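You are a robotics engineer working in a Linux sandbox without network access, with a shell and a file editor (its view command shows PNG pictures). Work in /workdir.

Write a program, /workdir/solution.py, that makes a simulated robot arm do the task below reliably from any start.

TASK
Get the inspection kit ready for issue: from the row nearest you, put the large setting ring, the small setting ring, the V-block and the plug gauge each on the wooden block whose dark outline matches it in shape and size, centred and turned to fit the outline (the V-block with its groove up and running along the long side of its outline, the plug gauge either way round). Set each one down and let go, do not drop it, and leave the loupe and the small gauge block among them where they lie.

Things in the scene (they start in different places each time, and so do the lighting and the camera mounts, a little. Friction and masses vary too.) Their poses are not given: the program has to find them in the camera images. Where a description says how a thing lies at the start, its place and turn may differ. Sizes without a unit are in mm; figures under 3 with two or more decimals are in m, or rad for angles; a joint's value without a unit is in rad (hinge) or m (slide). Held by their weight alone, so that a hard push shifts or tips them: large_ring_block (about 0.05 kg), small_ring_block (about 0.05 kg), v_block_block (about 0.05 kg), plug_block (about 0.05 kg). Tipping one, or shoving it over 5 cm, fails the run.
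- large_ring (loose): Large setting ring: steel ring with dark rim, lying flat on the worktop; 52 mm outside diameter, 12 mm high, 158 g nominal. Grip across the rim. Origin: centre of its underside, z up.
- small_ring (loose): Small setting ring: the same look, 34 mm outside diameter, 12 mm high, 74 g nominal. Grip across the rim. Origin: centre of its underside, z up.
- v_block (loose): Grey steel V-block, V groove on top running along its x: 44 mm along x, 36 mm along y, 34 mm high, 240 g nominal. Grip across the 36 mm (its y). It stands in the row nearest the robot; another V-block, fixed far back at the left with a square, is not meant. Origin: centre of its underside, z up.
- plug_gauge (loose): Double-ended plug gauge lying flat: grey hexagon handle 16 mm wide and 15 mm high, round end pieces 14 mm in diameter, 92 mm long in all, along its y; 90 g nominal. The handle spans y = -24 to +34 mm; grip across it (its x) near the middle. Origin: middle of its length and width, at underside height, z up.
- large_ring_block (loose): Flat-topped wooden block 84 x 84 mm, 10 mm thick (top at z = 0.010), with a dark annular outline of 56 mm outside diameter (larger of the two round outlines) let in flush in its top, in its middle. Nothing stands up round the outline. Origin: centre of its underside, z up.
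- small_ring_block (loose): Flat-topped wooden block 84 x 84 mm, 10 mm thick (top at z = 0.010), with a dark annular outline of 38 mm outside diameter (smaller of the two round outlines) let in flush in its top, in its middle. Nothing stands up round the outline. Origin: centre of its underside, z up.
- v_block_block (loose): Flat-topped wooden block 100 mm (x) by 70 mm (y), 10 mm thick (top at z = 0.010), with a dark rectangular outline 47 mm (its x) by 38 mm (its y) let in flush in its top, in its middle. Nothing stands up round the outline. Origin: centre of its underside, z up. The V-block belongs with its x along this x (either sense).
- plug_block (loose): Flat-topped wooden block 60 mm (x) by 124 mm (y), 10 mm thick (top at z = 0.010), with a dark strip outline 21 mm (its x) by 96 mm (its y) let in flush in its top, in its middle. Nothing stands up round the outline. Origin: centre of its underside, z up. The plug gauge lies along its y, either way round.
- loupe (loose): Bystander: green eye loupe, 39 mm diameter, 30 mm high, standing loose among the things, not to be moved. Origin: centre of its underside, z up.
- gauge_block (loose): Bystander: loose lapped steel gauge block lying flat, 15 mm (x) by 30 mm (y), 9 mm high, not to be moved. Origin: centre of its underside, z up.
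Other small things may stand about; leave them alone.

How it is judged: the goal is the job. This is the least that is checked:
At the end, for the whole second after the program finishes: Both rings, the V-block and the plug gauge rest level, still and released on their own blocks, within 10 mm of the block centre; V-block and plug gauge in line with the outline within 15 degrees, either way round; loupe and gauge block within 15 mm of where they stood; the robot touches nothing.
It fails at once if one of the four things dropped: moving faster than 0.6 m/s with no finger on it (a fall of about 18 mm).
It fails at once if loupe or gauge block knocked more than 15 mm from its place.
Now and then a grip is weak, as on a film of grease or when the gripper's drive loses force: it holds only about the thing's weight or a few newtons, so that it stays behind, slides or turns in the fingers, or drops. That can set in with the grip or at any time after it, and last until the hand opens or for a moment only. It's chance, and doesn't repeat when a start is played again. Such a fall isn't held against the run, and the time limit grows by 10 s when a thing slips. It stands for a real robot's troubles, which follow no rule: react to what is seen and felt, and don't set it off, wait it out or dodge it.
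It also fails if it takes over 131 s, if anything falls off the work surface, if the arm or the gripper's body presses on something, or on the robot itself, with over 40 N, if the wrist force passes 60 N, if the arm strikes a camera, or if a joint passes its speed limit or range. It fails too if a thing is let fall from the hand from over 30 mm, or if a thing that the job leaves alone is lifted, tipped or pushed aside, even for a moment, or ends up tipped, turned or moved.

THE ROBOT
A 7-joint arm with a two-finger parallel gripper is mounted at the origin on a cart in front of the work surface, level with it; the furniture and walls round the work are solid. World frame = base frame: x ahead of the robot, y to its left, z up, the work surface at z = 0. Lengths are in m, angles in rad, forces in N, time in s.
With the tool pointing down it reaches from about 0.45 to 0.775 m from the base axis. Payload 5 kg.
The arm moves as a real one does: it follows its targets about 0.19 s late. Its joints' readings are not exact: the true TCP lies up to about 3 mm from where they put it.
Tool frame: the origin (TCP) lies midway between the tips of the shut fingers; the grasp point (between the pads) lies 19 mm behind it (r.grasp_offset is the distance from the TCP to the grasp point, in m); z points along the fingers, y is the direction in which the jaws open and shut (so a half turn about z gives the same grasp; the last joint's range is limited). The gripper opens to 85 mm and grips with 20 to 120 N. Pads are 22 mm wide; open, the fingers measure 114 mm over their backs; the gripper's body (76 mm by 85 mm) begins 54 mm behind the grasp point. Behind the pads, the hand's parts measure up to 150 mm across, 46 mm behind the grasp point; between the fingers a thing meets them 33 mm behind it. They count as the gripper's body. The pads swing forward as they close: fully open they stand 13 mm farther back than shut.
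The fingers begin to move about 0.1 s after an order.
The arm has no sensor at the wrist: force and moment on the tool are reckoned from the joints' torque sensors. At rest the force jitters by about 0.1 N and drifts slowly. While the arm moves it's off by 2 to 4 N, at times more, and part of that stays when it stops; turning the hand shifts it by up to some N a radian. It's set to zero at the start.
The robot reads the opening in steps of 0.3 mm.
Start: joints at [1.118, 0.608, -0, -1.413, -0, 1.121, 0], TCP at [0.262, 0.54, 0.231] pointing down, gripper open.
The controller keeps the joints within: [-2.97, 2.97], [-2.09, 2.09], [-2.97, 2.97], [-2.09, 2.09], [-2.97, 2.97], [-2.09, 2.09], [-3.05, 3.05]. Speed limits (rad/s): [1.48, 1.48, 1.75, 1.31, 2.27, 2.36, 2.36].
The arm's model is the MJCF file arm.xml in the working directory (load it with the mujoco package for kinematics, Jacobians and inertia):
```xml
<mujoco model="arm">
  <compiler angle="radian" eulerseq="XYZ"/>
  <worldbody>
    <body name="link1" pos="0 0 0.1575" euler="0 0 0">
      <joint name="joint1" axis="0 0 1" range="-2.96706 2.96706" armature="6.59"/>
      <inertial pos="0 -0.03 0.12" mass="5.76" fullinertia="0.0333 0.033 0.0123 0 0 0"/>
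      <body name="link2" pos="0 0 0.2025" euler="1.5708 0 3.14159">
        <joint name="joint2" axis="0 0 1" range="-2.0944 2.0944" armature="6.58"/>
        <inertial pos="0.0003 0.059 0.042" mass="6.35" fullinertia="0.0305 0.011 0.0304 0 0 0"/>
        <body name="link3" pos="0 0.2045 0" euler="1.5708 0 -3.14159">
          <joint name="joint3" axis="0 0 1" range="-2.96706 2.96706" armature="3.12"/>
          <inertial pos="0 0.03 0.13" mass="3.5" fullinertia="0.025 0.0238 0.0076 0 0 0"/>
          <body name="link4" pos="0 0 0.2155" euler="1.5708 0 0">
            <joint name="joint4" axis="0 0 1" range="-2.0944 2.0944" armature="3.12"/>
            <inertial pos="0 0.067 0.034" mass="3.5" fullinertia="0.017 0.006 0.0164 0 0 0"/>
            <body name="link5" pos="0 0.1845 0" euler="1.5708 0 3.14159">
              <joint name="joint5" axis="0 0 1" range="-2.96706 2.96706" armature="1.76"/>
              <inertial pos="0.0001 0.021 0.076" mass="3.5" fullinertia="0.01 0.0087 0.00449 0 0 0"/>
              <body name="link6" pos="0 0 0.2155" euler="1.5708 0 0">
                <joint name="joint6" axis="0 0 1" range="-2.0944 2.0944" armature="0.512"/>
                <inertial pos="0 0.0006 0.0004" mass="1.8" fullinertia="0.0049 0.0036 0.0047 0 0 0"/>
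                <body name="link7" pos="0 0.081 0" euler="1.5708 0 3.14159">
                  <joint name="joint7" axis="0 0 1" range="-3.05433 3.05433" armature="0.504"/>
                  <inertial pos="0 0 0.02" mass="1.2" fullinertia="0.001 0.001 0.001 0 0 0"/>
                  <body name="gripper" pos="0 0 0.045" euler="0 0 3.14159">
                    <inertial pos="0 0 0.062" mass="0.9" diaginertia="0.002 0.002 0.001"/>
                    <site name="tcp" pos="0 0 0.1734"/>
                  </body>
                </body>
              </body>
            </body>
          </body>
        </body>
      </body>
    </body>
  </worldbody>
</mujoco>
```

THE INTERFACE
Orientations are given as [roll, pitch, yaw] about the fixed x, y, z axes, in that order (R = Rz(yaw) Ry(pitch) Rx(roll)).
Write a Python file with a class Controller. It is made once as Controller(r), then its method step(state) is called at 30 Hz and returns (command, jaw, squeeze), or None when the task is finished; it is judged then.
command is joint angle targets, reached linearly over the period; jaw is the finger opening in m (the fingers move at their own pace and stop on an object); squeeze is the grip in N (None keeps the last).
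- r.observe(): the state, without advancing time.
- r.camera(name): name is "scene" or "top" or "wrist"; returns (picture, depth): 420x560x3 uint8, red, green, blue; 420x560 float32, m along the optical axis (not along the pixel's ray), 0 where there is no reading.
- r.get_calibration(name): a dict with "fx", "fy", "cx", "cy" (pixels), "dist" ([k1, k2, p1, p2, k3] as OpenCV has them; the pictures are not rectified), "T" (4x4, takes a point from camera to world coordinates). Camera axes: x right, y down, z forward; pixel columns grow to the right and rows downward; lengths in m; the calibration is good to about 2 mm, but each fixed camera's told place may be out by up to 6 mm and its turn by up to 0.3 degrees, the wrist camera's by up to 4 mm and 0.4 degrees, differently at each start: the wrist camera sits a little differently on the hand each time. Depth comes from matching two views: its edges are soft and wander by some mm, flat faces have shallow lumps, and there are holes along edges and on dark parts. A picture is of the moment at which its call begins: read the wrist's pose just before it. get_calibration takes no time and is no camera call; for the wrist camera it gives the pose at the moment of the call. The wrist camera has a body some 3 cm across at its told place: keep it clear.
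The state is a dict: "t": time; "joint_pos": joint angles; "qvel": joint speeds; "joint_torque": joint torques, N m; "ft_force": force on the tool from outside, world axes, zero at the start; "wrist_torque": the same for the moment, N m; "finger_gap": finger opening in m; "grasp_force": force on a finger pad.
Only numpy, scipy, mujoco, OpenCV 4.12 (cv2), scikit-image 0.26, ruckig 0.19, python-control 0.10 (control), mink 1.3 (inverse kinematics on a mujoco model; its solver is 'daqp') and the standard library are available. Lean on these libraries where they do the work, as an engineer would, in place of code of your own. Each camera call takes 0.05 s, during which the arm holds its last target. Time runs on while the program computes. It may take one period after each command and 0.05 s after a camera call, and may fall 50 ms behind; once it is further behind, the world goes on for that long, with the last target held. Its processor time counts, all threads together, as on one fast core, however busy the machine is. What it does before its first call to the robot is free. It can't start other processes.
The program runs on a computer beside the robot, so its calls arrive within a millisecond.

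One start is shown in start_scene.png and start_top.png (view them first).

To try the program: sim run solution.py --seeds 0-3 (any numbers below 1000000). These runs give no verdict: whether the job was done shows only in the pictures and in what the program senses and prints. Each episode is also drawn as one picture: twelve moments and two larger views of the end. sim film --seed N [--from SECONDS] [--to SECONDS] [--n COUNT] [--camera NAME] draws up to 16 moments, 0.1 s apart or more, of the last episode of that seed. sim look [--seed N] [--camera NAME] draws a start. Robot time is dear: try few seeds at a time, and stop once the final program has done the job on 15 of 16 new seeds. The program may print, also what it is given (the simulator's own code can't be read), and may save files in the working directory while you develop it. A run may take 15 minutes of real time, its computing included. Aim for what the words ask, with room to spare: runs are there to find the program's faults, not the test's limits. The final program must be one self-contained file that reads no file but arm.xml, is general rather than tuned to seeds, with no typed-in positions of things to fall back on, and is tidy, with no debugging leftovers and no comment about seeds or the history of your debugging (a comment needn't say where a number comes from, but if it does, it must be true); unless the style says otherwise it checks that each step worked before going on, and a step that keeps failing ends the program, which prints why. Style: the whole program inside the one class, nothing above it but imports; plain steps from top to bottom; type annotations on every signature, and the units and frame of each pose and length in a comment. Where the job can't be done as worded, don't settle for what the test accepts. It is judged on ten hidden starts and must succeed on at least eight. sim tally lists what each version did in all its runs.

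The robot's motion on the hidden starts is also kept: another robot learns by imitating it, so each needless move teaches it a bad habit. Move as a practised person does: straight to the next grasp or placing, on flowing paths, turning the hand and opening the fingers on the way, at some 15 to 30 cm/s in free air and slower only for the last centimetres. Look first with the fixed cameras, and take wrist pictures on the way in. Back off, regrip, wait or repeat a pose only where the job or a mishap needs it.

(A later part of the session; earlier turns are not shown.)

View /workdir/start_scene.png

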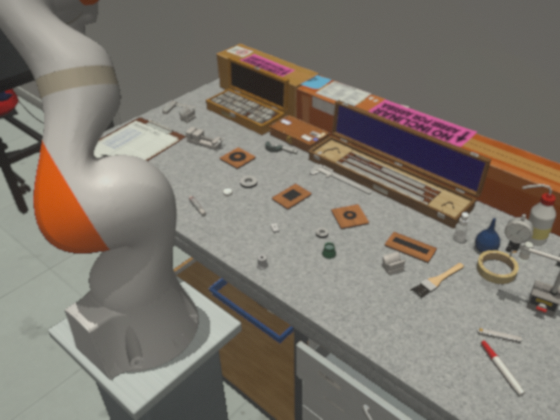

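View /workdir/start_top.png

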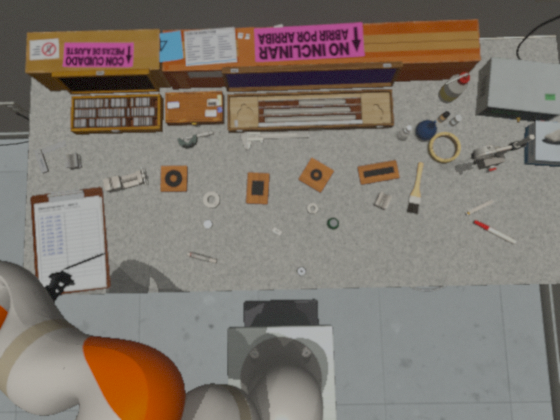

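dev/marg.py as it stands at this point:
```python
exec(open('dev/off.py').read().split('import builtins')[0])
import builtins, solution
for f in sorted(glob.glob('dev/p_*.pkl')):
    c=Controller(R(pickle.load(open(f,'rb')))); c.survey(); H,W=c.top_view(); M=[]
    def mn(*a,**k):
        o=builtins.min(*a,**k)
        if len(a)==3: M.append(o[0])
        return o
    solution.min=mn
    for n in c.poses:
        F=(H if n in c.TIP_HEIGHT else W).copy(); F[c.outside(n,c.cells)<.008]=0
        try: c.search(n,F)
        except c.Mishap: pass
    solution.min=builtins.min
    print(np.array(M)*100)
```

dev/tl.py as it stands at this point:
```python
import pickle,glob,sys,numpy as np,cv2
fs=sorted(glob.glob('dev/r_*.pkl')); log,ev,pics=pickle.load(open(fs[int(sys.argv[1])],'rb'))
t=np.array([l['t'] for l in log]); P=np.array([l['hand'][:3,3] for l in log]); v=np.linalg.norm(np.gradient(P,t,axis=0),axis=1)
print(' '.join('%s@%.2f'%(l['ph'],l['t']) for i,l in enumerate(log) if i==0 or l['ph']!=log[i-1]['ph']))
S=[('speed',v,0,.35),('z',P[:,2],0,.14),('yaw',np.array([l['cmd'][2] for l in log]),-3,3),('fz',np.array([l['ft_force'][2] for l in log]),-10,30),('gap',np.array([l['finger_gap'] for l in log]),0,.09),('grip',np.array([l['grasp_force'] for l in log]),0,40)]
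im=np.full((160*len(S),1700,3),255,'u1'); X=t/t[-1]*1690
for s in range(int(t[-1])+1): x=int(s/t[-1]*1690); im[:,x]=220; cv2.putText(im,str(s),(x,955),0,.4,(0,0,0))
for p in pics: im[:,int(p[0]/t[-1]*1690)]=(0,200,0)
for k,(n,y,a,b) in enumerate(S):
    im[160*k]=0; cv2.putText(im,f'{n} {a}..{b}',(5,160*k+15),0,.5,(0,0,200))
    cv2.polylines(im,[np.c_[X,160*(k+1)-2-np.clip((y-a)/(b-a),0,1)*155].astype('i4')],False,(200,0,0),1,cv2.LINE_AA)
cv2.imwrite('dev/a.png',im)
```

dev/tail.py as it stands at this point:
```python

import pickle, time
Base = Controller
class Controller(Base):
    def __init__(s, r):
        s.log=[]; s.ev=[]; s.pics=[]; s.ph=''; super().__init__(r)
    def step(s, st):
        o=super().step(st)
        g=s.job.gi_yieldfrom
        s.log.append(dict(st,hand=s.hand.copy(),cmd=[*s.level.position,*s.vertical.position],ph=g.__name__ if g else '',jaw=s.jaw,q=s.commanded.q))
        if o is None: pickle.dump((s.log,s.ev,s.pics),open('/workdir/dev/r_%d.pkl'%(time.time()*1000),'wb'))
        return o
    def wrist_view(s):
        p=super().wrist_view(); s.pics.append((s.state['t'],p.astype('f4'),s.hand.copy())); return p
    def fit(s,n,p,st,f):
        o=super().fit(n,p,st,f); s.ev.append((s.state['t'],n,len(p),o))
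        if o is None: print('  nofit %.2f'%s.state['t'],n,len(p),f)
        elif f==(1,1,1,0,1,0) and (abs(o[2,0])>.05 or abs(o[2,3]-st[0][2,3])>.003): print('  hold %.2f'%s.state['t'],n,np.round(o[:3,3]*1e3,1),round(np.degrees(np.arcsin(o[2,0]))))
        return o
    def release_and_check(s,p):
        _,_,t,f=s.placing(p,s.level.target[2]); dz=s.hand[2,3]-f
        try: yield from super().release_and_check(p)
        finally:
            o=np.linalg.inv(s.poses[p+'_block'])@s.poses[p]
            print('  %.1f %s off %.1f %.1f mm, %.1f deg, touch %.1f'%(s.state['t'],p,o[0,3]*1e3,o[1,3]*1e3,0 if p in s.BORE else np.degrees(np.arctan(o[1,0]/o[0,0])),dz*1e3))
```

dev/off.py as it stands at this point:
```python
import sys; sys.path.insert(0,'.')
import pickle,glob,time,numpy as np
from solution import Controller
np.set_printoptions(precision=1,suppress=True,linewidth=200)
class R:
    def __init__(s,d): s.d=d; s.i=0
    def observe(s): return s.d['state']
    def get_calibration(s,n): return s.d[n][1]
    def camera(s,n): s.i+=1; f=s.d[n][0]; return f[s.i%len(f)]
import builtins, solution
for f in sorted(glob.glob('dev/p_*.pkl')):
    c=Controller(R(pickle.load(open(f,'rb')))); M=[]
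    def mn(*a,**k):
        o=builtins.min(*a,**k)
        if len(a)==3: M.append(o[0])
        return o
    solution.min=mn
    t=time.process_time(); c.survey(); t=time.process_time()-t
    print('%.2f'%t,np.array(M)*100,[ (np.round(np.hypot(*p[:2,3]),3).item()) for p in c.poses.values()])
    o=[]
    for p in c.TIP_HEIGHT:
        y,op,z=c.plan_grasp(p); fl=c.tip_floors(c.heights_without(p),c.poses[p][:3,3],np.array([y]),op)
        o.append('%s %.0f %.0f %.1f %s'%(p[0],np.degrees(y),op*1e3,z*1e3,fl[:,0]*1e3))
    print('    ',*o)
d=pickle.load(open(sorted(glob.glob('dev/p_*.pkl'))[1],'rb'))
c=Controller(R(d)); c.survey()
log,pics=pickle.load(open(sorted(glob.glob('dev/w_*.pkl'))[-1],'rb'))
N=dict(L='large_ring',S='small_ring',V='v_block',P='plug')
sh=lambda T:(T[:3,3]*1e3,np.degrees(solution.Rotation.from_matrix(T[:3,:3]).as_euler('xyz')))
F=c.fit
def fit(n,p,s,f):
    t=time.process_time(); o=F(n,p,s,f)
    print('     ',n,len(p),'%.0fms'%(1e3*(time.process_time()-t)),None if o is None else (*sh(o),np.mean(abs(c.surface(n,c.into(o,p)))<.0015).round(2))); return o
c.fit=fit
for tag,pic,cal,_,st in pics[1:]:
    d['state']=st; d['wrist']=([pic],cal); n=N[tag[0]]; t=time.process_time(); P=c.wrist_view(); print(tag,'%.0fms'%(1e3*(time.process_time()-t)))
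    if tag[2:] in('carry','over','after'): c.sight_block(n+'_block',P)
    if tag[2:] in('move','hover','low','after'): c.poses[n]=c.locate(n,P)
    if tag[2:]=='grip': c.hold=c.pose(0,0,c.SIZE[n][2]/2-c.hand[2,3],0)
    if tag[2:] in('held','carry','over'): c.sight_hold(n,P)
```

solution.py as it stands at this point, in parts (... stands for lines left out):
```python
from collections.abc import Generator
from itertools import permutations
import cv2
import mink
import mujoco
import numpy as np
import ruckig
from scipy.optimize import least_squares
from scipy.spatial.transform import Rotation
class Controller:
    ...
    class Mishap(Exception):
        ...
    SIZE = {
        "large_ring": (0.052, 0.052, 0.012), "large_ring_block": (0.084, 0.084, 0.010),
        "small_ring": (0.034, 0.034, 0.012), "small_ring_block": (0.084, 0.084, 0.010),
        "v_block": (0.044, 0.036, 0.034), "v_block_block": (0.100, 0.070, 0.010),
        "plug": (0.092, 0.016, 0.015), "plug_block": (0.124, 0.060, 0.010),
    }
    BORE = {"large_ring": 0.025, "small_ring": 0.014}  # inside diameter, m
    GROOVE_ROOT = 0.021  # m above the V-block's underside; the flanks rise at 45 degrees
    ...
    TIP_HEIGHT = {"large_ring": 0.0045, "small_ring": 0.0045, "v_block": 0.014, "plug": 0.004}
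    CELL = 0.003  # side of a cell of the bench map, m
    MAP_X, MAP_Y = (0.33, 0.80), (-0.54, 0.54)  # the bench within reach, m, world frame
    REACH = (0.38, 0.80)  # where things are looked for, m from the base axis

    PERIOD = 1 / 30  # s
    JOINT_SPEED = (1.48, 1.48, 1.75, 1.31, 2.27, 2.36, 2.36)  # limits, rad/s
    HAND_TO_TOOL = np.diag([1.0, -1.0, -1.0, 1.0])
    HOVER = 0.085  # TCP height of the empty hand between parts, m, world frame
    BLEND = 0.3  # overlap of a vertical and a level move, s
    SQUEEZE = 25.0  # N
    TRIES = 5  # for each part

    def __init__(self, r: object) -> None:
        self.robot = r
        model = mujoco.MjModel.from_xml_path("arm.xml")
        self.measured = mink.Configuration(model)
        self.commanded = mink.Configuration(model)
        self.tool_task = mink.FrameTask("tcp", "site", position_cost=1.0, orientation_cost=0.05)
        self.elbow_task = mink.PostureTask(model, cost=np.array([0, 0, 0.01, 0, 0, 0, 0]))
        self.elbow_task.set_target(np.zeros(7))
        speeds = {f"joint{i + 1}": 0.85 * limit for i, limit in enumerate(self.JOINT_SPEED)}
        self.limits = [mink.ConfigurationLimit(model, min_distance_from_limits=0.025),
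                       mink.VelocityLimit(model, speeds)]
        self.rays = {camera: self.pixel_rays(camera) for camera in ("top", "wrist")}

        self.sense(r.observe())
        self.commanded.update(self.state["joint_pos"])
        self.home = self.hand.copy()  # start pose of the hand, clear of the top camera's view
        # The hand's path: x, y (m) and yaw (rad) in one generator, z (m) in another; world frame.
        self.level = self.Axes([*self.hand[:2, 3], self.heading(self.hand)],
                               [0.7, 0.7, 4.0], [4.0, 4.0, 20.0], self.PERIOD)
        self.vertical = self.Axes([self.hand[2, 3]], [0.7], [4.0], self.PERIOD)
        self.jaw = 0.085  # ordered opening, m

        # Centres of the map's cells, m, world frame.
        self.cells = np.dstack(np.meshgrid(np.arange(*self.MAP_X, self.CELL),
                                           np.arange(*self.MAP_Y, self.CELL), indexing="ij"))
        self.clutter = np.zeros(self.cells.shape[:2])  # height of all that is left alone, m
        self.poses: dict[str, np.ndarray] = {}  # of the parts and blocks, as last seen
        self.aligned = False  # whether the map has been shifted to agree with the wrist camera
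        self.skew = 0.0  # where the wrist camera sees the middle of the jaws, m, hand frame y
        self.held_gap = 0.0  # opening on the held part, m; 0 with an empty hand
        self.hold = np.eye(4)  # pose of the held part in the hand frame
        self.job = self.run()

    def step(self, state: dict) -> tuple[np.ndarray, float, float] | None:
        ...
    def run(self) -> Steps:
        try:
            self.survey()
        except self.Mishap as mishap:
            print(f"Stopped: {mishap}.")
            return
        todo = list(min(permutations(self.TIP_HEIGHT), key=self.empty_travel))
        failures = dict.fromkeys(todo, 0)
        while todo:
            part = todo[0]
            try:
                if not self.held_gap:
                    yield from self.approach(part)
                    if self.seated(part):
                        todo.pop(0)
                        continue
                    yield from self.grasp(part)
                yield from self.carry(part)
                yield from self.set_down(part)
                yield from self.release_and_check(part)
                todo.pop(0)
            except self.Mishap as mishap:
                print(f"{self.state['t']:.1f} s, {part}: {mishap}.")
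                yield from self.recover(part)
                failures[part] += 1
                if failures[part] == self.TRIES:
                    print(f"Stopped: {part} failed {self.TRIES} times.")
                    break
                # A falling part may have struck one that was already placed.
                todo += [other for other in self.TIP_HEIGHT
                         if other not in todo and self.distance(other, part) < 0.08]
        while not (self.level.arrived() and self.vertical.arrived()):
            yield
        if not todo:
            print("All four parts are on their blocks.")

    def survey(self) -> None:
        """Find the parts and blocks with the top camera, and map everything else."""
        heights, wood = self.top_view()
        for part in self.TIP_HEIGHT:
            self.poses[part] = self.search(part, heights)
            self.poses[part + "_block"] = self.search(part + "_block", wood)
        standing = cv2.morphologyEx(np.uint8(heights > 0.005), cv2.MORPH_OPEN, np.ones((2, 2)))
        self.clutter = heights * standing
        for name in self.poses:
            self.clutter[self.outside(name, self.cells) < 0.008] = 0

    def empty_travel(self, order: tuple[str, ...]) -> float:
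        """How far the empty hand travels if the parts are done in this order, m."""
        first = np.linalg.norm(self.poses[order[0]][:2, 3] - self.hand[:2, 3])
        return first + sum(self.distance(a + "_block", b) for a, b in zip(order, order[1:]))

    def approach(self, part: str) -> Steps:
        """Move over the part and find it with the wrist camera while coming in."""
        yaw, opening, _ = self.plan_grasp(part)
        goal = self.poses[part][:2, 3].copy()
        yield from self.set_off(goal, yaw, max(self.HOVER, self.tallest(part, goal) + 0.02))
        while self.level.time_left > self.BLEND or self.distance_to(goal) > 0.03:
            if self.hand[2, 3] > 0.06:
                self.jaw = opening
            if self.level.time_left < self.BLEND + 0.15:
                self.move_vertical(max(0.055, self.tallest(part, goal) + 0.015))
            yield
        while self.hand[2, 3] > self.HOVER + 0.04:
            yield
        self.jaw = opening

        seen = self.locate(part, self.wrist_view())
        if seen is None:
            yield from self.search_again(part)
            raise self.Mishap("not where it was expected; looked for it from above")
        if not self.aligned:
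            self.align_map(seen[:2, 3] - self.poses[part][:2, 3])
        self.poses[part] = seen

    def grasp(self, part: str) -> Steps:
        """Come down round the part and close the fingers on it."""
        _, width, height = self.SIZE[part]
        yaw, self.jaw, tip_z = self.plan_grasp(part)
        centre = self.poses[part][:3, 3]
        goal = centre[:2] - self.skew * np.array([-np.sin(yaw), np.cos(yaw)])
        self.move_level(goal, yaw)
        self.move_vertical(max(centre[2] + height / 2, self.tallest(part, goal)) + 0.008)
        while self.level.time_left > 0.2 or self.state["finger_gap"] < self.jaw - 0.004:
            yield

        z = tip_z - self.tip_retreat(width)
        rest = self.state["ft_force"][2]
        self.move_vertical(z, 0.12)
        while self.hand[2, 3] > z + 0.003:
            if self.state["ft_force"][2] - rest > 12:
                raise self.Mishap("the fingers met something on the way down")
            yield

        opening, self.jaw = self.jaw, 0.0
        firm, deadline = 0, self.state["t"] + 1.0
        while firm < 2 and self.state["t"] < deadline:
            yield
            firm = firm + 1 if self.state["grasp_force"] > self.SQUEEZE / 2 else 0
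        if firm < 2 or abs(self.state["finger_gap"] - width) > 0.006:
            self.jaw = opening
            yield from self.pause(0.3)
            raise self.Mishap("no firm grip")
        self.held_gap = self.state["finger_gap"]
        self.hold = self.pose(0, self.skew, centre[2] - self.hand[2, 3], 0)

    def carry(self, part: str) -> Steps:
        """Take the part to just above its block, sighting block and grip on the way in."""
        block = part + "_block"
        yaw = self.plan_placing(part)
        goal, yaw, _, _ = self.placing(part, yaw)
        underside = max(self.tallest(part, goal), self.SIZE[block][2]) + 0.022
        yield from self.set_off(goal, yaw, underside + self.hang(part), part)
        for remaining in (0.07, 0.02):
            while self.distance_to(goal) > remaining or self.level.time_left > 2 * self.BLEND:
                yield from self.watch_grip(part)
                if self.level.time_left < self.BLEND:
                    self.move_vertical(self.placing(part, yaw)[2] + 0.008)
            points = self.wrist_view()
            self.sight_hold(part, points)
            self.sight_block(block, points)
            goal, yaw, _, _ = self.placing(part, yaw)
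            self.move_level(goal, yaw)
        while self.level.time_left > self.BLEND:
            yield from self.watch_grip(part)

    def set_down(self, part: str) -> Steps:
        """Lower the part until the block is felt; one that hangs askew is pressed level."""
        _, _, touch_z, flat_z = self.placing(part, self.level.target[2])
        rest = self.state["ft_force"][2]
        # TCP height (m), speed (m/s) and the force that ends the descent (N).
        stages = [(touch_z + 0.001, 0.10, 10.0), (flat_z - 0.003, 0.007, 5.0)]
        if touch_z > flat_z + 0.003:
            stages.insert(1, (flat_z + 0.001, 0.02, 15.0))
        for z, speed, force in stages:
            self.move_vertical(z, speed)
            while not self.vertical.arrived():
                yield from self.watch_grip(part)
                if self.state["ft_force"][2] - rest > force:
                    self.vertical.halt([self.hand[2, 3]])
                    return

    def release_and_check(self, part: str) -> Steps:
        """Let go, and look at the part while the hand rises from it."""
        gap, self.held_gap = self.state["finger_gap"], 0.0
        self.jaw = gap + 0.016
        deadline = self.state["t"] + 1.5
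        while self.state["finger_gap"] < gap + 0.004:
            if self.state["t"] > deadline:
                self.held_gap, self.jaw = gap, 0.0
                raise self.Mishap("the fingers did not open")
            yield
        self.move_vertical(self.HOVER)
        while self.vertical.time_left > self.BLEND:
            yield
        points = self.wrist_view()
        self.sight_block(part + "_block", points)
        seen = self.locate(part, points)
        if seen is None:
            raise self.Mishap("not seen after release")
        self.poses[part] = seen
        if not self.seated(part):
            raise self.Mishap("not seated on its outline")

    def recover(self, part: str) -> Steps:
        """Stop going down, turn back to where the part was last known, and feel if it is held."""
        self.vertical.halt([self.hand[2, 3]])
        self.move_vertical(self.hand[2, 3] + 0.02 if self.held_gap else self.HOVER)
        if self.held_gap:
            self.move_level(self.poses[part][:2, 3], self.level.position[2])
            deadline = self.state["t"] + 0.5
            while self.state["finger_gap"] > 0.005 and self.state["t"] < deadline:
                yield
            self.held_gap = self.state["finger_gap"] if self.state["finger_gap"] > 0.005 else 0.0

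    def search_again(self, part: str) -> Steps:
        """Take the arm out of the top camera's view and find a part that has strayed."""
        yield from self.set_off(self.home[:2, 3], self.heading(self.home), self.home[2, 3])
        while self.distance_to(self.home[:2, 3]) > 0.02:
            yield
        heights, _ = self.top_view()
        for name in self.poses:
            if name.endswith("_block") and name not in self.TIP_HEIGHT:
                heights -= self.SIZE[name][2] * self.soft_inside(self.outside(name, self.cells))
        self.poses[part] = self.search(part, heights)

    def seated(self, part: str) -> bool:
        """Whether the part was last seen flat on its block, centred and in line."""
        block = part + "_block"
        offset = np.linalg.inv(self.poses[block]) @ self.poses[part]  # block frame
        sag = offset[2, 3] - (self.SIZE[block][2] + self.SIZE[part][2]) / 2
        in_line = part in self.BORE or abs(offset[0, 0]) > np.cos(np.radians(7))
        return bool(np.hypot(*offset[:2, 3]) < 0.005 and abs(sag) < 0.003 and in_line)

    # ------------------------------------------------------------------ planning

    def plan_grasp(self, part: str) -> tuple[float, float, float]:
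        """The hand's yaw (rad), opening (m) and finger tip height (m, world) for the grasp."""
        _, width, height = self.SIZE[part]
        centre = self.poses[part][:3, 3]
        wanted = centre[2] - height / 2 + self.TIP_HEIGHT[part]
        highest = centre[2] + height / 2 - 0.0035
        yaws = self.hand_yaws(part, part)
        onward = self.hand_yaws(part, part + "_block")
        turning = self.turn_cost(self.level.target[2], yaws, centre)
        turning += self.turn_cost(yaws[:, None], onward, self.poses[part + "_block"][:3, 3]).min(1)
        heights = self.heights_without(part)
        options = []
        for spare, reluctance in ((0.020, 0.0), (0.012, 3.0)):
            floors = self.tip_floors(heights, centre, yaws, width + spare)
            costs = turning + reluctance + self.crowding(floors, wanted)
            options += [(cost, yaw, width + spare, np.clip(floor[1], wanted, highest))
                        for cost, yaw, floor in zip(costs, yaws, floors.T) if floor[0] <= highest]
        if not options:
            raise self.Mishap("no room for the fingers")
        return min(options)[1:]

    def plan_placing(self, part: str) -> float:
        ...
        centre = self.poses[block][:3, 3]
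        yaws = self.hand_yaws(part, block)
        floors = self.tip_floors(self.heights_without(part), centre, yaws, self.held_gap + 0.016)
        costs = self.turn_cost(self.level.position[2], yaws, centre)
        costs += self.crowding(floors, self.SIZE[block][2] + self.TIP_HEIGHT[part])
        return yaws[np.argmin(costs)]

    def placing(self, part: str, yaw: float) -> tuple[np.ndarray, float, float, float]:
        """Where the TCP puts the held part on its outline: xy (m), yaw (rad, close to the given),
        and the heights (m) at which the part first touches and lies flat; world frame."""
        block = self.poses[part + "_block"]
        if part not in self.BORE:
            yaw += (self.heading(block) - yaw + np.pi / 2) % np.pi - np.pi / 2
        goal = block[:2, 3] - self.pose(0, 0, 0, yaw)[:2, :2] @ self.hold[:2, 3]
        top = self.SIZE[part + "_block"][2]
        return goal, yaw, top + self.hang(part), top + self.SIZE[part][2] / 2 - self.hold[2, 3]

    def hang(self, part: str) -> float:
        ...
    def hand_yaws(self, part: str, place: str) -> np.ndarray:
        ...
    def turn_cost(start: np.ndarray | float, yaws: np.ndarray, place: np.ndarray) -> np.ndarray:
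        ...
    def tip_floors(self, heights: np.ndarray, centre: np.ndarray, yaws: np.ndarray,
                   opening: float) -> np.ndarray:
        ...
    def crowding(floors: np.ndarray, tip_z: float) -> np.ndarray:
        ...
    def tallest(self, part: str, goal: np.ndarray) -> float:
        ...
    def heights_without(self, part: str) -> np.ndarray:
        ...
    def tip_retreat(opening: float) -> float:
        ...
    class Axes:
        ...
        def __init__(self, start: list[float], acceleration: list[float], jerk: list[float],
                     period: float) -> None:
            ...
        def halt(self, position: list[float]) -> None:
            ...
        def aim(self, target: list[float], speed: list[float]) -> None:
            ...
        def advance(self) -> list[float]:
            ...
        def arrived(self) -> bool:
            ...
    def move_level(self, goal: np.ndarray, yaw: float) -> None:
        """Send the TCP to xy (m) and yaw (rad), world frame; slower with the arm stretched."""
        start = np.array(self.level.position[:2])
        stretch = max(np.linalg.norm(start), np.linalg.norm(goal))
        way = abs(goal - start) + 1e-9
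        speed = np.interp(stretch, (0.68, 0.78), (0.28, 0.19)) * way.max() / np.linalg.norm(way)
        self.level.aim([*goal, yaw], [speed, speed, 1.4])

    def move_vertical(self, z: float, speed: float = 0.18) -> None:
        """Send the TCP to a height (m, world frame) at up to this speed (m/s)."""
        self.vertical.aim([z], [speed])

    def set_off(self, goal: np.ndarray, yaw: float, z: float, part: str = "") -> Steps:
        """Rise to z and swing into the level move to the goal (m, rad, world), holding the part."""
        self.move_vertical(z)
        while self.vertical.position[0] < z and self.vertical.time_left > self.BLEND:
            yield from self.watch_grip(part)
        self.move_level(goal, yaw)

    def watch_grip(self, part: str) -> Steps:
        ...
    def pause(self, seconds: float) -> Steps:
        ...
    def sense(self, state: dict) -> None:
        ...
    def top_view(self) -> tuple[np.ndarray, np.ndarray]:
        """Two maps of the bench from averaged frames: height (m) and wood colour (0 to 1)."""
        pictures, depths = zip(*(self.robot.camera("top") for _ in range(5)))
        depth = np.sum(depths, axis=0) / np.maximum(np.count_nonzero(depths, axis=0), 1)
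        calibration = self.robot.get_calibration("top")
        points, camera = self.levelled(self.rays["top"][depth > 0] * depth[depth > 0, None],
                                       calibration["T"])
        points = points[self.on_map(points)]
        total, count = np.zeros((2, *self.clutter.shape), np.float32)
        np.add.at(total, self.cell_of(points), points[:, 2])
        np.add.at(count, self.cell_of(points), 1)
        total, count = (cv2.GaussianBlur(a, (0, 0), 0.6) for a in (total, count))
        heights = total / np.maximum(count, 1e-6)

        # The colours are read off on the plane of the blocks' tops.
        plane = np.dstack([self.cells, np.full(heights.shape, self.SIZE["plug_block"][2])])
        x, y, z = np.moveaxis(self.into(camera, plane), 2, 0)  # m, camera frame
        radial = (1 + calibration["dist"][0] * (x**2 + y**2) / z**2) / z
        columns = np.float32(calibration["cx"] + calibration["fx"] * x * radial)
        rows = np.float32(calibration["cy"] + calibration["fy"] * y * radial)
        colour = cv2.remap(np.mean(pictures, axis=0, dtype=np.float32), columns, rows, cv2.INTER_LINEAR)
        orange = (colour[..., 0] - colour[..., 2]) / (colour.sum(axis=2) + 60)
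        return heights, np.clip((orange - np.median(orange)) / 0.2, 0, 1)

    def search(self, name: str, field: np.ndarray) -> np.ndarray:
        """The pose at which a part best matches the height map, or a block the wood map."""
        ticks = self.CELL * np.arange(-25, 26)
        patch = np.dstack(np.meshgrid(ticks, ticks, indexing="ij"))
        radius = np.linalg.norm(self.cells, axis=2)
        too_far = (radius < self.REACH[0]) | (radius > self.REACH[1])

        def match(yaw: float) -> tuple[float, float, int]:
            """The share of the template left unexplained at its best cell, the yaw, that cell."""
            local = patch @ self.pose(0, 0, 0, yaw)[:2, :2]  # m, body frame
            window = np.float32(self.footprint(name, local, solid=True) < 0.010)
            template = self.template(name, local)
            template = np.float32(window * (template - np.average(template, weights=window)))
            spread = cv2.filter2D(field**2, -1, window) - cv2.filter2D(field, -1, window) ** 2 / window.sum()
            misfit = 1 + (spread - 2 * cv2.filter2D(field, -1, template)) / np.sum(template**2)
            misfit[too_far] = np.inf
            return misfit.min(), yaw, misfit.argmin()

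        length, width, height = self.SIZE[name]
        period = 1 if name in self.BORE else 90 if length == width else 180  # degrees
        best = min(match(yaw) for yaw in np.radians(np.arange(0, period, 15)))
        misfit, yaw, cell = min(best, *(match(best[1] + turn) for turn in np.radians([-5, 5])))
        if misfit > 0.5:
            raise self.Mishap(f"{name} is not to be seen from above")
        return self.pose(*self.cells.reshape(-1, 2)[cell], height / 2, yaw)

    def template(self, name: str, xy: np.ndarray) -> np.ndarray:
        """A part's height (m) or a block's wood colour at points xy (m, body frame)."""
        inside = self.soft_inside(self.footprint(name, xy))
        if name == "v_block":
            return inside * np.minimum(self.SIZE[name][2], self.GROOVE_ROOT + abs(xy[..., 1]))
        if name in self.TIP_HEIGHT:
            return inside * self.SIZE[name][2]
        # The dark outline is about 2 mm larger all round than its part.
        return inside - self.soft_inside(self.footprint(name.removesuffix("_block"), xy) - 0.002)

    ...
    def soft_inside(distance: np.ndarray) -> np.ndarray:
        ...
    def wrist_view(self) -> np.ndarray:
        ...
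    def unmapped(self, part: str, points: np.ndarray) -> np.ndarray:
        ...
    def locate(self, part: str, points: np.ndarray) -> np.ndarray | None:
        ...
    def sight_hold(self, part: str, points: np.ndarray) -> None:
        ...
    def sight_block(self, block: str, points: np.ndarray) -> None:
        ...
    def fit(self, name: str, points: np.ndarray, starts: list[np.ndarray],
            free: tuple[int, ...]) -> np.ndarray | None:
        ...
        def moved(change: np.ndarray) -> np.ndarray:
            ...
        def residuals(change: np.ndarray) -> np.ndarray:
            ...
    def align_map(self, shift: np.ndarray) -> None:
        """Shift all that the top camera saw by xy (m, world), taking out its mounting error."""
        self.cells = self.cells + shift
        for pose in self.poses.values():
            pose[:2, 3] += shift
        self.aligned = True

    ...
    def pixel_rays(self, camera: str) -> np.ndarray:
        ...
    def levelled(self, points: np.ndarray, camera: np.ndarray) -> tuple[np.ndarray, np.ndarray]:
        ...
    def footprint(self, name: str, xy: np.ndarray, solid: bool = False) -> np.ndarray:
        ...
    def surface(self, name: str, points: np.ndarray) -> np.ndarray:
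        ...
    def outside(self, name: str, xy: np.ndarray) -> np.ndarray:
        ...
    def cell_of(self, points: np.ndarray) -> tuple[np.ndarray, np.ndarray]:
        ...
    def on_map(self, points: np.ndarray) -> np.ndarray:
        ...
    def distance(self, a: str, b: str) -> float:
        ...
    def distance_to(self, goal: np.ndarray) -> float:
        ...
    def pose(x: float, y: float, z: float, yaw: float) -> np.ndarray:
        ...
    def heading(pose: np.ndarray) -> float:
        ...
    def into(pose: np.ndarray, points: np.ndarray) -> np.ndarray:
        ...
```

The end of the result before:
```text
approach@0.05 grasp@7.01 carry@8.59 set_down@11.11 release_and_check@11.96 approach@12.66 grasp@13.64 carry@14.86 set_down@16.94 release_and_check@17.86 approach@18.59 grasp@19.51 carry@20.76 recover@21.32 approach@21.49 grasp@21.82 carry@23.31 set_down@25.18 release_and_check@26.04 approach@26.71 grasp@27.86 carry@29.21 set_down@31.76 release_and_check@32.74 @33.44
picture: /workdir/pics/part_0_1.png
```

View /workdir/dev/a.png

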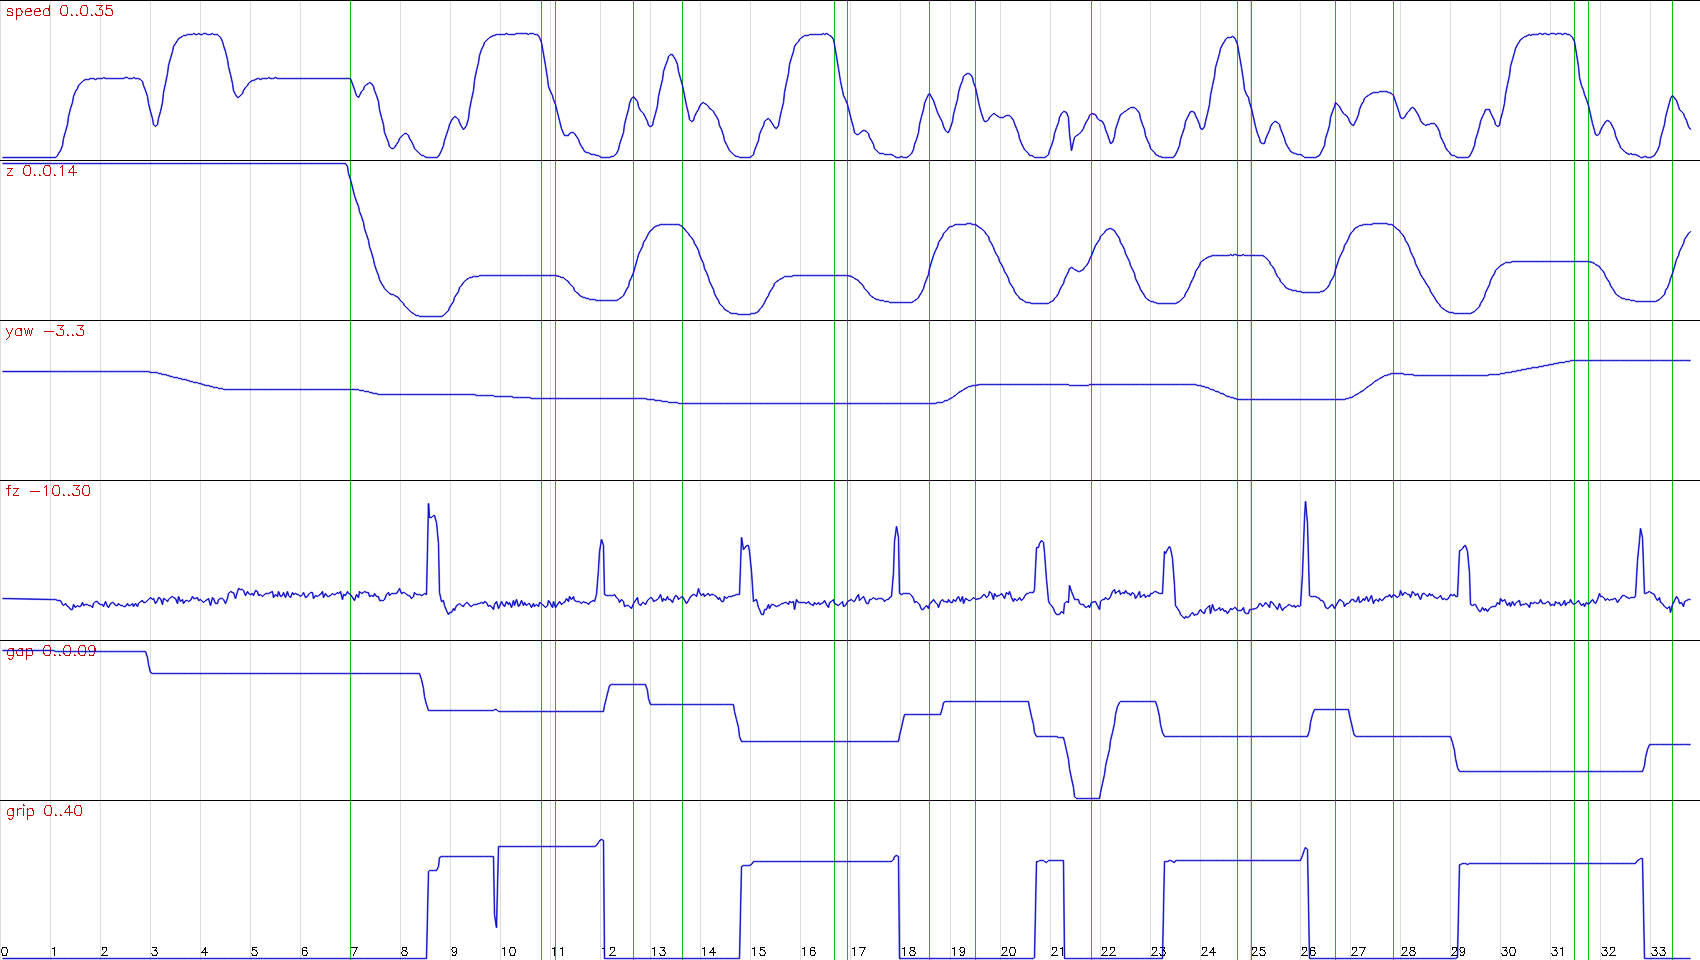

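```bash
cd /workdir; cat > dev/ed.py <<'E'
def sub(s,a,b):
    assert s.count(a)==1,(s.count(a),a); return s.replace(a,b)
def between(s,a,b,new):
    i=s.index(a); j=s.index(b,i); return s[:i]+new+s[j:]
E
cat > dev/e1.py <<'E'
from ed import *
s=open('solution.py').read()
s=sub(s,"BLEND = 0.3  #","BLEND = 0.45  #")
s=sub(s,"""        self.aligned = False  # whether the map has been shifted to agree with the wrist camera
""","""        self.top_error = np.zeros(2)  # what the top camera's xy lacks, m, world frame
""")
s=sub(s,"""                    yield from self.approach(part)
""","""                    yield from self.approach(part, wide=failures[part] > 0)
""")
s=sub(s,"""        for name in self.poses:
            self.clutter[self.outside(name, self.cells) < 0.008] = 0
""","""        self.clutter[np.linalg.norm(self.cells - self.hand[:2, 3], axis=2) < 0.15] = 0  # the arm itself
        for name in self.poses:
            self.clutter[self.outside(name, self.cells) < 0.008] = 0
""")
s=between(s,"    def approach(","        z = tip_z - self.tip_retreat",'''    def approach(self, part: str, wide: bool) -> Steps:
        """Move over the part and find it with the wrist camera while coming in. A wide look is
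        taken from higher up, for a part that may have fallen to one side."""
        for _ in range(3):
            yaw, opening, _ = self.plan_grasp(part, 1.0)
            goal = self.poses[part][:2, 3].copy()
            look_z = 0.10 if wide else 0.06  # TCP height, m
            cruise_z = max(self.HOVER, look_z, self.tallest(part, goal) + 0.025)
            yield from self.set_off(part, goal, yaw, cruise_z)
            while True:
                if self.hand[2, 3] > 0.05:
                    self.jaw = opening
                if self.level.time_left < self.BLEND + 0.1:
                    self.move_vertical(max(look_z, self.tallest(part, goal) + 0.015))
                    if (self.distance_to(goal) < 0.03 and self.level.time_left < 0.3
                            and -0.01 < self.hand[2, 3] - self.vertical.target[0] < 0.06
                            and self.state["finger_gap"] > opening - 0.004):
                        break
                yield

            points = self.wrist_view()
            seen = self.locate(part, points)
            if seen is None:
                yield from self.search_again(part)
                continue
            if not self.top_error.any():
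                self.align_map(seen[:2, 3] - goal)
            self.poses[part] = seen
            if self.distance(part, part + "_block") < 0.08:
                self.sight_block(part + "_block", points)
            if np.linalg.norm(seen[:2, 3] - goal) < 0.025:
                return
            wide = False  # it lay off to one side, perhaps half hidden: look again from over it
        raise self.Mishap("not found lying so that it can be gripped")

    def grasp(self, part: str) -> Steps:
        """Come down round the part and close the fingers on it."""
        _, width, height = self.SIZE[part]
        yaw, self.jaw, tip_z = self.plan_grasp(part, 30.0)
        centre = self.poses[part][:3, 3]
        goal = centre[:2] - self.skew * np.array([-np.sin(yaw), np.cos(yaw)])
        self.move_level(goal, yaw)
        self.move_vertical(max(centre[2] + height / 2, self.tallest(part, goal)) + 0.008)
        while self.level.time_left > 0.25 or self.state["finger_gap"] < self.jaw - 0.004:
            yield

''')
s=between(s,"        yaw = self.plan_placing(part)\n","    def set_down",'''        goal, yaw = self.placing(part, self.plan_placing(part))
        underside = max(self.tallest(part, goal), self.SIZE[block][2]) + 0.022
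        yield from self.set_off(part, goal, yaw, underside + self.hang(part))
        while self.distance_to(goal) > 0.055 or self.level.time_left > self.BLEND:
            yield from self.watch_grip(part)
            if self.level.time_left < self.BLEND:
                self.move_vertical(self.SIZE[block][2] + self.hang(part) + 0.006)
        points = self.wrist_view()
        self.sight_hold(part, points)
        self.sight_block(block, points)
        self.move_level(*self.placing(part, yaw))
        self.move_vertical(self.SIZE[block][2] + self.hang(part) + 0.006)
        while self.level.time_left > 0.3:
            yield from self.watch_grip(part)

''')
s=sub(s,"""        _, _, touch_z, flat_z = self.placing(part, self.level.target[2])
""","""        top = self.SIZE[part + "_block"][2]
        touch_z = top + self.hang(part)  # TCP height at first touch, m, world frame
        flat_z = top + self.SIZE[part][2] / 2 - self.hold[2, 3]  # and with the part lying flat
""")
s=sub(s,"""        while self.vertical.time_left > self.BLEND:
            yield
        points""","""        while self.vertical.time_left > self.BLEND - 0.05:
            yield
        points""")
s=sub(s,"""        self.vertical.halt([self.hand[2, 3]])
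        self.move_vertical(self.hand[2, 3] + 0.02 if self.held_gap else self.HOVER)
""","""        if self.vertical.position[0] < self.hand[2, 3]:
            self.vertical.halt([self.hand[2, 3]])
        self.move_vertical(self.vertical.position[0] + 0.02 if self.held_gap else self.HOVER)
""")
s=sub(s,"self.set_off(self.home[:2, 3],","self.set_off(part, self.home[:2, 3],")
s=between(s,"        for name in self.poses:\n            if name.endswith","    def seated",'''        known = cv2.GaussianBlur(self.heights_without(part), (0, 0), 0.7)
        self.poses[part] = self.search(part, np.float32(np.maximum(heights - known, -0.002)))

''')
s=sub(s,'''    def plan_grasp(self, part: str) -> tuple[float, float, float]:
        """The hand's yaw (rad), opening (m) and finger tip height (m, world) for the grasp."""''','''    def plan_grasp(self, part: str, inertia: float) -> tuple[float, float, float]:
        """The hand's yaw (rad), opening (m) and finger tip height (m, world) for the grasp.
        The greater the inertia, the less willing the hand is to turn from its present course."""''')
s=sub(s,"""        turning = self.turn_cost(self.level.target[2], yaws, centre)
""","""        turning = self.turn_cost(self.level.target[2], yaws, centre)
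        turning += inertia * np.minimum(abs(yaws - self.level.target[2]), 0.1)
""")
s=between(s,"    def placing(","    def hang",'''    def placing(self, part: str, yaw: float) -> tuple[np.ndarray, float]:
        """The hand's xy (m) and yaw (rad, close to the given) that put the held part over its
        outline; world frame."""
        block = self.poses[part + "_block"]
        if part not in self.BORE:
            yaw += (self.heading(block) - yaw + np.pi / 2) % np.pi - np.pi / 2
        return block[:2, 3] - self.pose(0, 0, 0, yaw)[:2, :2] @ self.hold[:2, 3], yaw

''')
s=sub(s,'''def set_off(self, goal: np.ndarray, yaw: float, z: float, part: str = "") -> Steps:
        """Rise to z and swing into the level move to the goal (m, rad, world), holding the part."""''','''def set_off(self, part: str, goal: np.ndarray, yaw: float, z: float) -> Steps:
        """Rise to z (m) and swing into the level move to xy (m) and yaw (rad); world frame."""''')
s=sub(s,"""        points, camera = self.levelled(self.rays["top"][depth > 0] * depth[depth > 0, None],
                                       calibration["T"])
""","""        camera = np.array(calibration["T"])
        camera[:2, 3] += self.top_error
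        points, camera = self.levelled(self.rays["top"][depth > 0] * depth[depth > 0, None], camera)
""")
s=sub(s,"        self.aligned = True\n","        self.top_error = shift\n")
s=sub(s,"""        ticks = self.CELL * np.arange(-25, 26)
""","""        length, width, height = self.SIZE[name]
        half = int((np.hypot(length, width) / 2 + 0.012) / self.CELL)
        ticks = self.CELL * np.arange(-half, half + 1)
""")
s=sub(s,"""        length, width, height = self.SIZE[name]
        period =""","""        period =""")
s=sub(s,"""        if name in self.TIP_HEIGHT:
            return inside""","""        if name == "plug":  # round, so narrower toward its top
            return self.soft_inside(self.footprint(name, xy) + 0.001) * self.SIZE[name][2]
        if name in self.TIP_HEIGHT:
            return inside""")
open('solution.py','w').write(s)
s=open('dev/tail.py').read()
s=sub(s,"_,_,t,f=s.placing(p,s.level.target[2]); dz=s.hand[2,3]-f","dz=s.hand[2,3]-(.01+s.SIZE[p][2]/2-s.hold[2,3])")
open('dev/tail.py','w').write(s)
E
python dev/e1.py; sed -i 's/c.plan_grasp(p)/c.plan_grasp(p,1)/' dev/off.py; OMP_NUM_THREADS=1 python dev/off.py | head -24 | grep -v '^  ' | cut -c1-50; python dev/marg.py | cut -c30-; cat solution.py dev/tail.py > dev/dbg.py; sim run dev/dbg.py --seeds 4-7 | grep -v drawn;  python dev/tl.py -1
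```

View /workdir/dev/a.png

```text
0.65 [18.6 21.3 14.  22.8  7.8 21.2 16.1 22.7] [0.
0.64 [17.  24.4 13.2 26.  10.9 23.9 14.6 20. ] [0.
0.65 [14.8 18.6 13.8 17.9 12.4 18.4 11.8 15. ] [0.
0.66 [12.1 26.1 18.6 24.6 10.2 20.6 12.  22.9] [0.
0.65 [10.1 28.6 21.7 23.5  8.3 26.4 11.2 21.7] [0.
0.66 [13.  14.5 14.7 13.2 10.3 16.1 11.7 14.7] [0.
0.64 [13.  27.9 12.3 24.3  8.8 23.3 16.6 22.1] [0.
0.64 [15.  28.5 17.7 23.9  7.6 22.   8.8 21.9] [0.
0.64 [21.7 19.2 16.4 12.3  9.4 21.4 11.5 12.2] [0.
0.64 [16.8 27.5 14.8 24.2  7.8 22.  13.2 22.6] [0.
0.61 [10.9 23.4 24.4 21.3  9.4 20.7 11.6 17.5] [0.
0.61 [17.  24.  21.6 22.8  7.9 21.  23.7 23.5] [0.
6 40.3 76. ]
5 45.  76.9]
6 40.9 76.3]
5 45.4 75.8]
6 34.4 83.1]
9 51.9 77. ]
8 39.6 73.5]
6 44.5 76.1]
8 43.2 73.6]
5 40.8 77.2]
5 44.  76.8]
5 43.8 76.2]
seed 4: ran (28.57 s, 0.74 s of it while the program computed)
  peaks (forces smoothed over 0.04 s; joint_speed as a share of its limit): {'wrist_N': 19.96, 'joint_speed': 0.71}
  printed:
      6.9 small_ring off 0.9 -0.7 mm, 0.0 deg, touch -0.1
      12.0 v_block off -0.8 0.6 mm, 0.3 deg, touch 0.4
    15.4 s, large_ring: slipped in the fingers.
      20.9 large_ring off 1.0 -0.3 mm, 0.0 deg, touch 0.2
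      26.8 plug off 0.5 0.8 mm, -0.1 deg, touch 0.5
    All four parts are on their blocks.
seed 5: ran (28.39 s, 0.72 s of it while the program computed)
  peaks (forces smoothed over 0.04 s; joint_speed as a share of its limit): {'wrist_N': 17.11, 'joint_speed': 0.7}
  printed:
      7.0 small_ring off 0.0 0.3 mm, 0.0 deg, touch -0.3
      12.8 v_block off -0.2 0.4 mm, -1.0 deg, touch 0.1
      18.7 plug off 0.4 -0.5 mm, 0.9 deg, touch 0.2
    21.4 s, large_ring: slipped in the fingers.
      26.6 large_ring off -0.0 0.0 mm, 0.0 deg, touch -0.1
    All four parts are on their blocks.
seed 6: ran (24.92 s, 0.7 s of it while the program computed)
  peaks (forces smoothed over 0.04 s; joint_speed as a share of its limit): {'wrist_N': 22.49, 'joint_speed': 0.62}
  printed:
      7.8 small_ring off 0.4 -0.0 mm, 0.0 deg, touch -0.3
      12.9 plug off 0.1 -0.2 mm, -0.3 deg, touch 0.3
      18.3 large_ring off -0.3 0.6 mm, 0.0 deg, touch -0.1
      23.2 v_block off -0.4 0.7 mm, 0.4 deg, touch 0.5
    All four parts are on their blocks.
seed 7: ran (27.41 s, 0.74 s of it while the program computed)
  peaks (forces smoothed over 0.04 s; joint_speed as a share of its limit): {'wrist_N': 17.0, 'joint_speed': 0.79}
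  printed:
      6.4 plug off 0.1 1.2 mm, 1.3 deg, touch -0.1
      12.0 small_ring off 0.3 0.3 mm, 0.0 deg, touch -0.2
    15.2 s, v_block: slipped in the fingers.
      20.5 v_block off 0.9 -0.4 mm, 0.9 deg, touch 0.3
      25.7 large_ring off 0.1 0.1 mm, 0.0 deg, touch -0.4
    All four parts are on their blocks.
4 run
approach@0.05 grasp@2.29 carry@3.67 set_down@5.28 release_and_check@6.26 approach@6.89 grasp@8.11 carry@9.62 set_down@10.74 release_and_check@11.44 approach@12.01 grasp@13.69 carry@15.01 recover@15.44 approach@15.71 grasp@16.64 carry@18.26 set_down@19.57 release_and_check@20.27 approach@20.91 grasp@22.29 carry@23.51 set_down@25.36 release_and_check@26.23 @26.82
```

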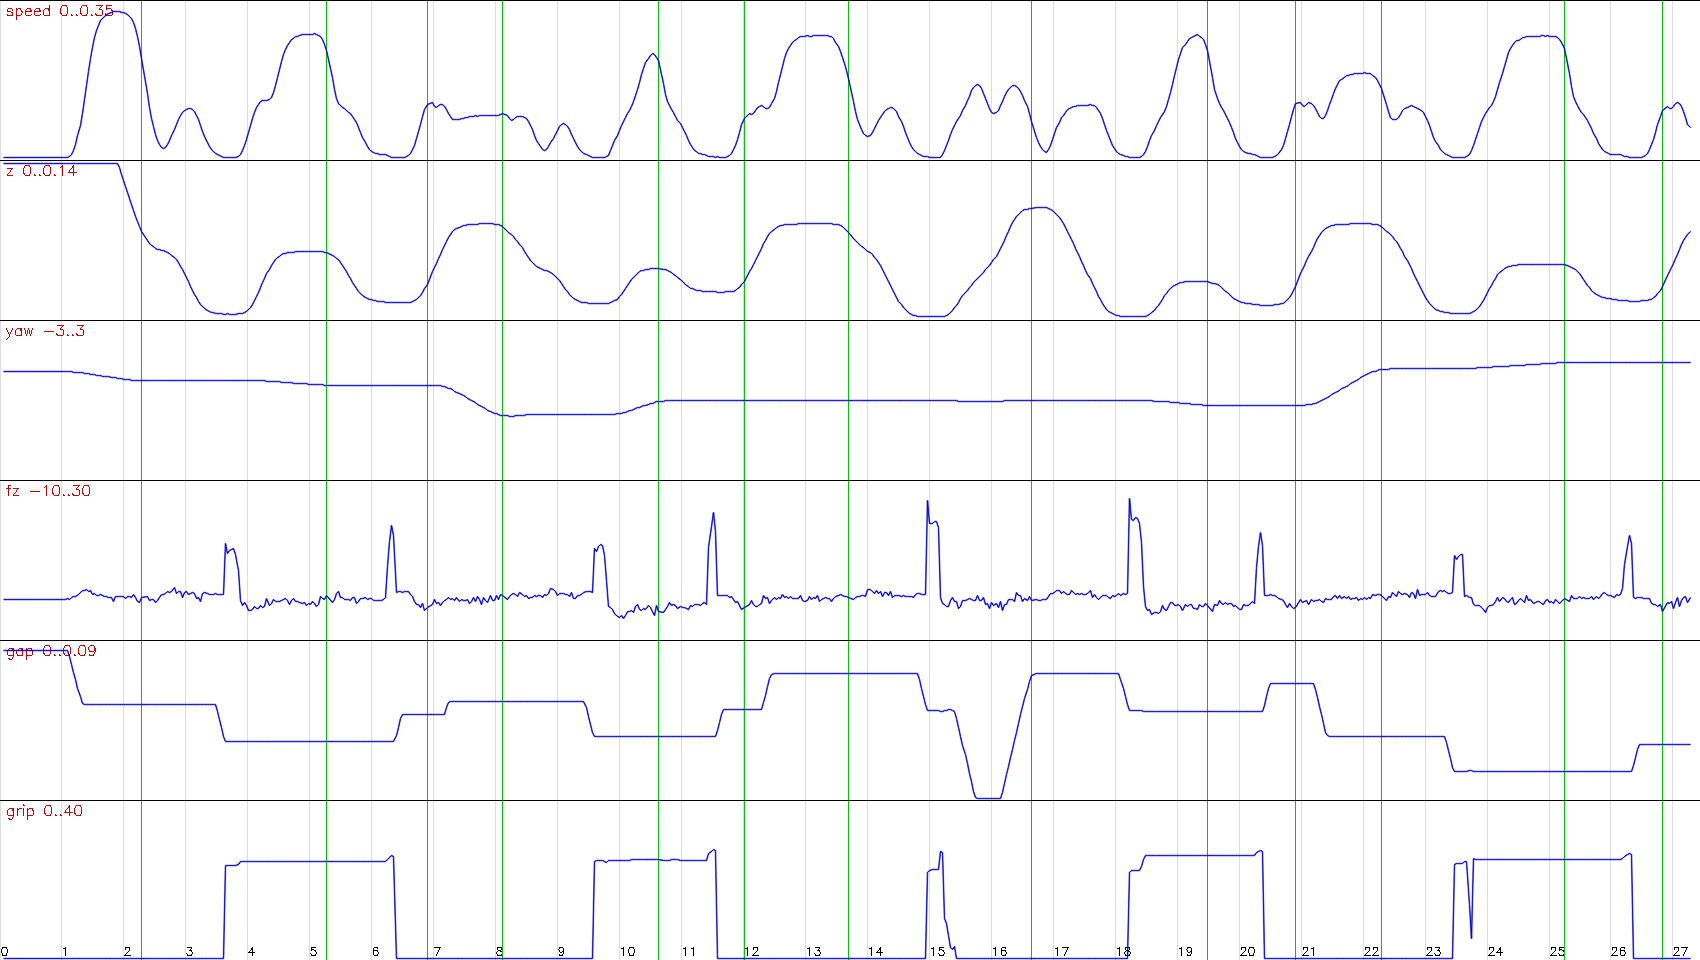

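```bash
cd /workdir; cat > dev/e2.py <<'E'
from ed import *
s=open('solution.py').read()
s=between(s,"            look_z = 0.10 if wide","            points = self.wrist_view()\n            seen",'''            top = self.poses[part][2, 3] + self.SIZE[part][2] / 2  # m, world frame
            low_z = 0.10 if wide else max(0.045, top + 0.02)  # the TCP stays above this, m
            cruise_z = max(self.HOVER, low_z, top + 0.065, self.tallest(part, goal) + 0.025)
            yield from self.set_off(part, goal, yaw, cruise_z)
            while True:
                if self.vertical.position[0] > 0.06:
                    self.jaw = opening
                if self.level.time_left < self.BLEND and self.jaw == opening:
                    self.move_vertical(max(low_z, self.tallest(part, goal) + 0.015))
                    if (self.distance_to(goal) < 0.03 and self.level.time_left < 0.3
                            and -0.01 < self.hand[2, 3] - self.vertical.target[0] < 0.09
                            and self.state["finger_gap"] > opening - 0.004):
                        break
                yield

''')
s=sub(s,"if self.vertical.position[0] > 0.06:","if self.hand[2, 3] > 0.05:")
s=between(s,"        self.move_vertical(max(centre[2] + height / 2, self.tallest","        z = tip_z",'''        rim = max(centre[2] + height / 2, self.tallest(part, goal)) + 0.005  # m, world frame
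        self.move_vertical(rim, 0.13)
        # Go on past the rim only once the hand will be lined up by the time it gets there.
        while (self.level.time_left > max(self.vertical.position[0] - rim, 0) / 0.13 + 0.15
               or self.state["finger_gap"] < self.jaw - 0.004):
            yield

''')
s=sub(s,"self.move_vertical(z, 0.12)","self.move_vertical(z, 0.13)")
s=sub(s,"[0.7, 0.7, 4.0], [4.0, 4.0, 20.0]","[0.7, 0.7, 4.0], [5.0, 5.0, 30.0]")
s=sub(s,"(0.28, 0.19)","(0.27, 0.19)")
s=sub(s,"[speed, speed, 1.4]","[speed, speed, 1.5]")
s=sub(s,"""        self.move_vertical(z)
        while self.vertical.position[0] < z""","""        self.move_vertical(z, 0.18 if z > self.vertical.position[0] else 0.13)
        while self.vertical.position[0] < z""")
open('solution.py','w').write(s)
E
python dev/e2.py; cat > dev/inj.py <<'E'

Dbg = Controller
class Controller(Dbg):
    def __init__(s, r):
        s.rng=np.random.default_rng(); s.n=0; s.dropped=set(); s.at=None; super().__init__(r)
    def carry(s,p):
        if p not in s.dropped:
            s.dropped.add(p); g=s.poses[p+'_block'][:2,3].copy(); s.at=(g,s.distance_to(g)*s.rng.uniform(.1,.9),p)
        yield from super().carry(p)
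    def step(s,st):
        o=super().step(st)
        if o is None: return o
        if s.at and s.held_gap and s.distance_to(s.at[0])<s.at[1]:
            print('  inject %.1f %s %.0f mm from block'%(st['t'],s.at[2],s.at[1]*1e3)); s.at=None; s.n=6; s.g=s.held_gap+.004
        if s.n: s.n-=1; return o[0],s.g,o[2]
        return o
E
cat solution.py dev/tail.py dev/inj.py > dev/dbg2.py; sim run dev/dbg2.py --seeds 8-10 | grep -v drawn
```

```text
seed 8: ran (8.34 s, 0.68 s of it while the program computed)
  peaks (forces smoothed over 0.04 s; joint_speed as a share of its limit): {'wrist_N': 13.89, 'joint_speed': 0.44}
  printed:
      inject 5.7 plug 169 mm from block
    6.1 s, plug: slipped in the fingers.
    6.2 s, plug: no room for the fingers.
    6.2 s, plug: no room for the fingers.
    6.2 s, plug: no room for the fingers.
    6.2 s, plug: no room for the fingers.
    Stopped: plug failed 5 times.
seed 9: ran (18.92 s, 0.67 s of it while the program computed)
  peaks (forces smoothed over 0.04 s; joint_speed as a share of its limit): {'wrist_N': 21.21, 'joint_speed': 0.69}
  printed:
      inject 4.6 large_ring 556 mm from block
    5.0 s, large_ring: slipped in the fingers.
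      12.2 large_ring off 0.1 0.0 mm, 0.0 deg, touch -0.2
      inject 16.4 plug 84 mm from block
    16.9 s, plug: slipped in the fingers.
    16.9 s, plug: no room for the fingers.
    16.9 s, plug: no room for the fingers.
    16.9 s, plug: no room for the fingers.
    16.9 s, plug: no room for the fingers.
    Stopped: plug failed 5 times.
seed 10: ran (7.18 s, 0.7 s of it while the program computed)
  peaks (forces smoothed over 0.04 s; joint_speed as a share of its limit): {'wrist_N': 12.34, 'joint_speed': 0.34}
  printed:
      inject 4.7 small_ring 97 mm from block
    5.1 s, small_ring: slipped in the fingers.
    5.2 s, small_ring: no room for the fingers.
    5.2 s, small_ring: no room for the fingers.
    5.2 s, small_ring: no room for the fingers.
    5.2 s, small_ring: no room for the fingers.
    Stopped: small_ring failed 5 times.
3 run
```

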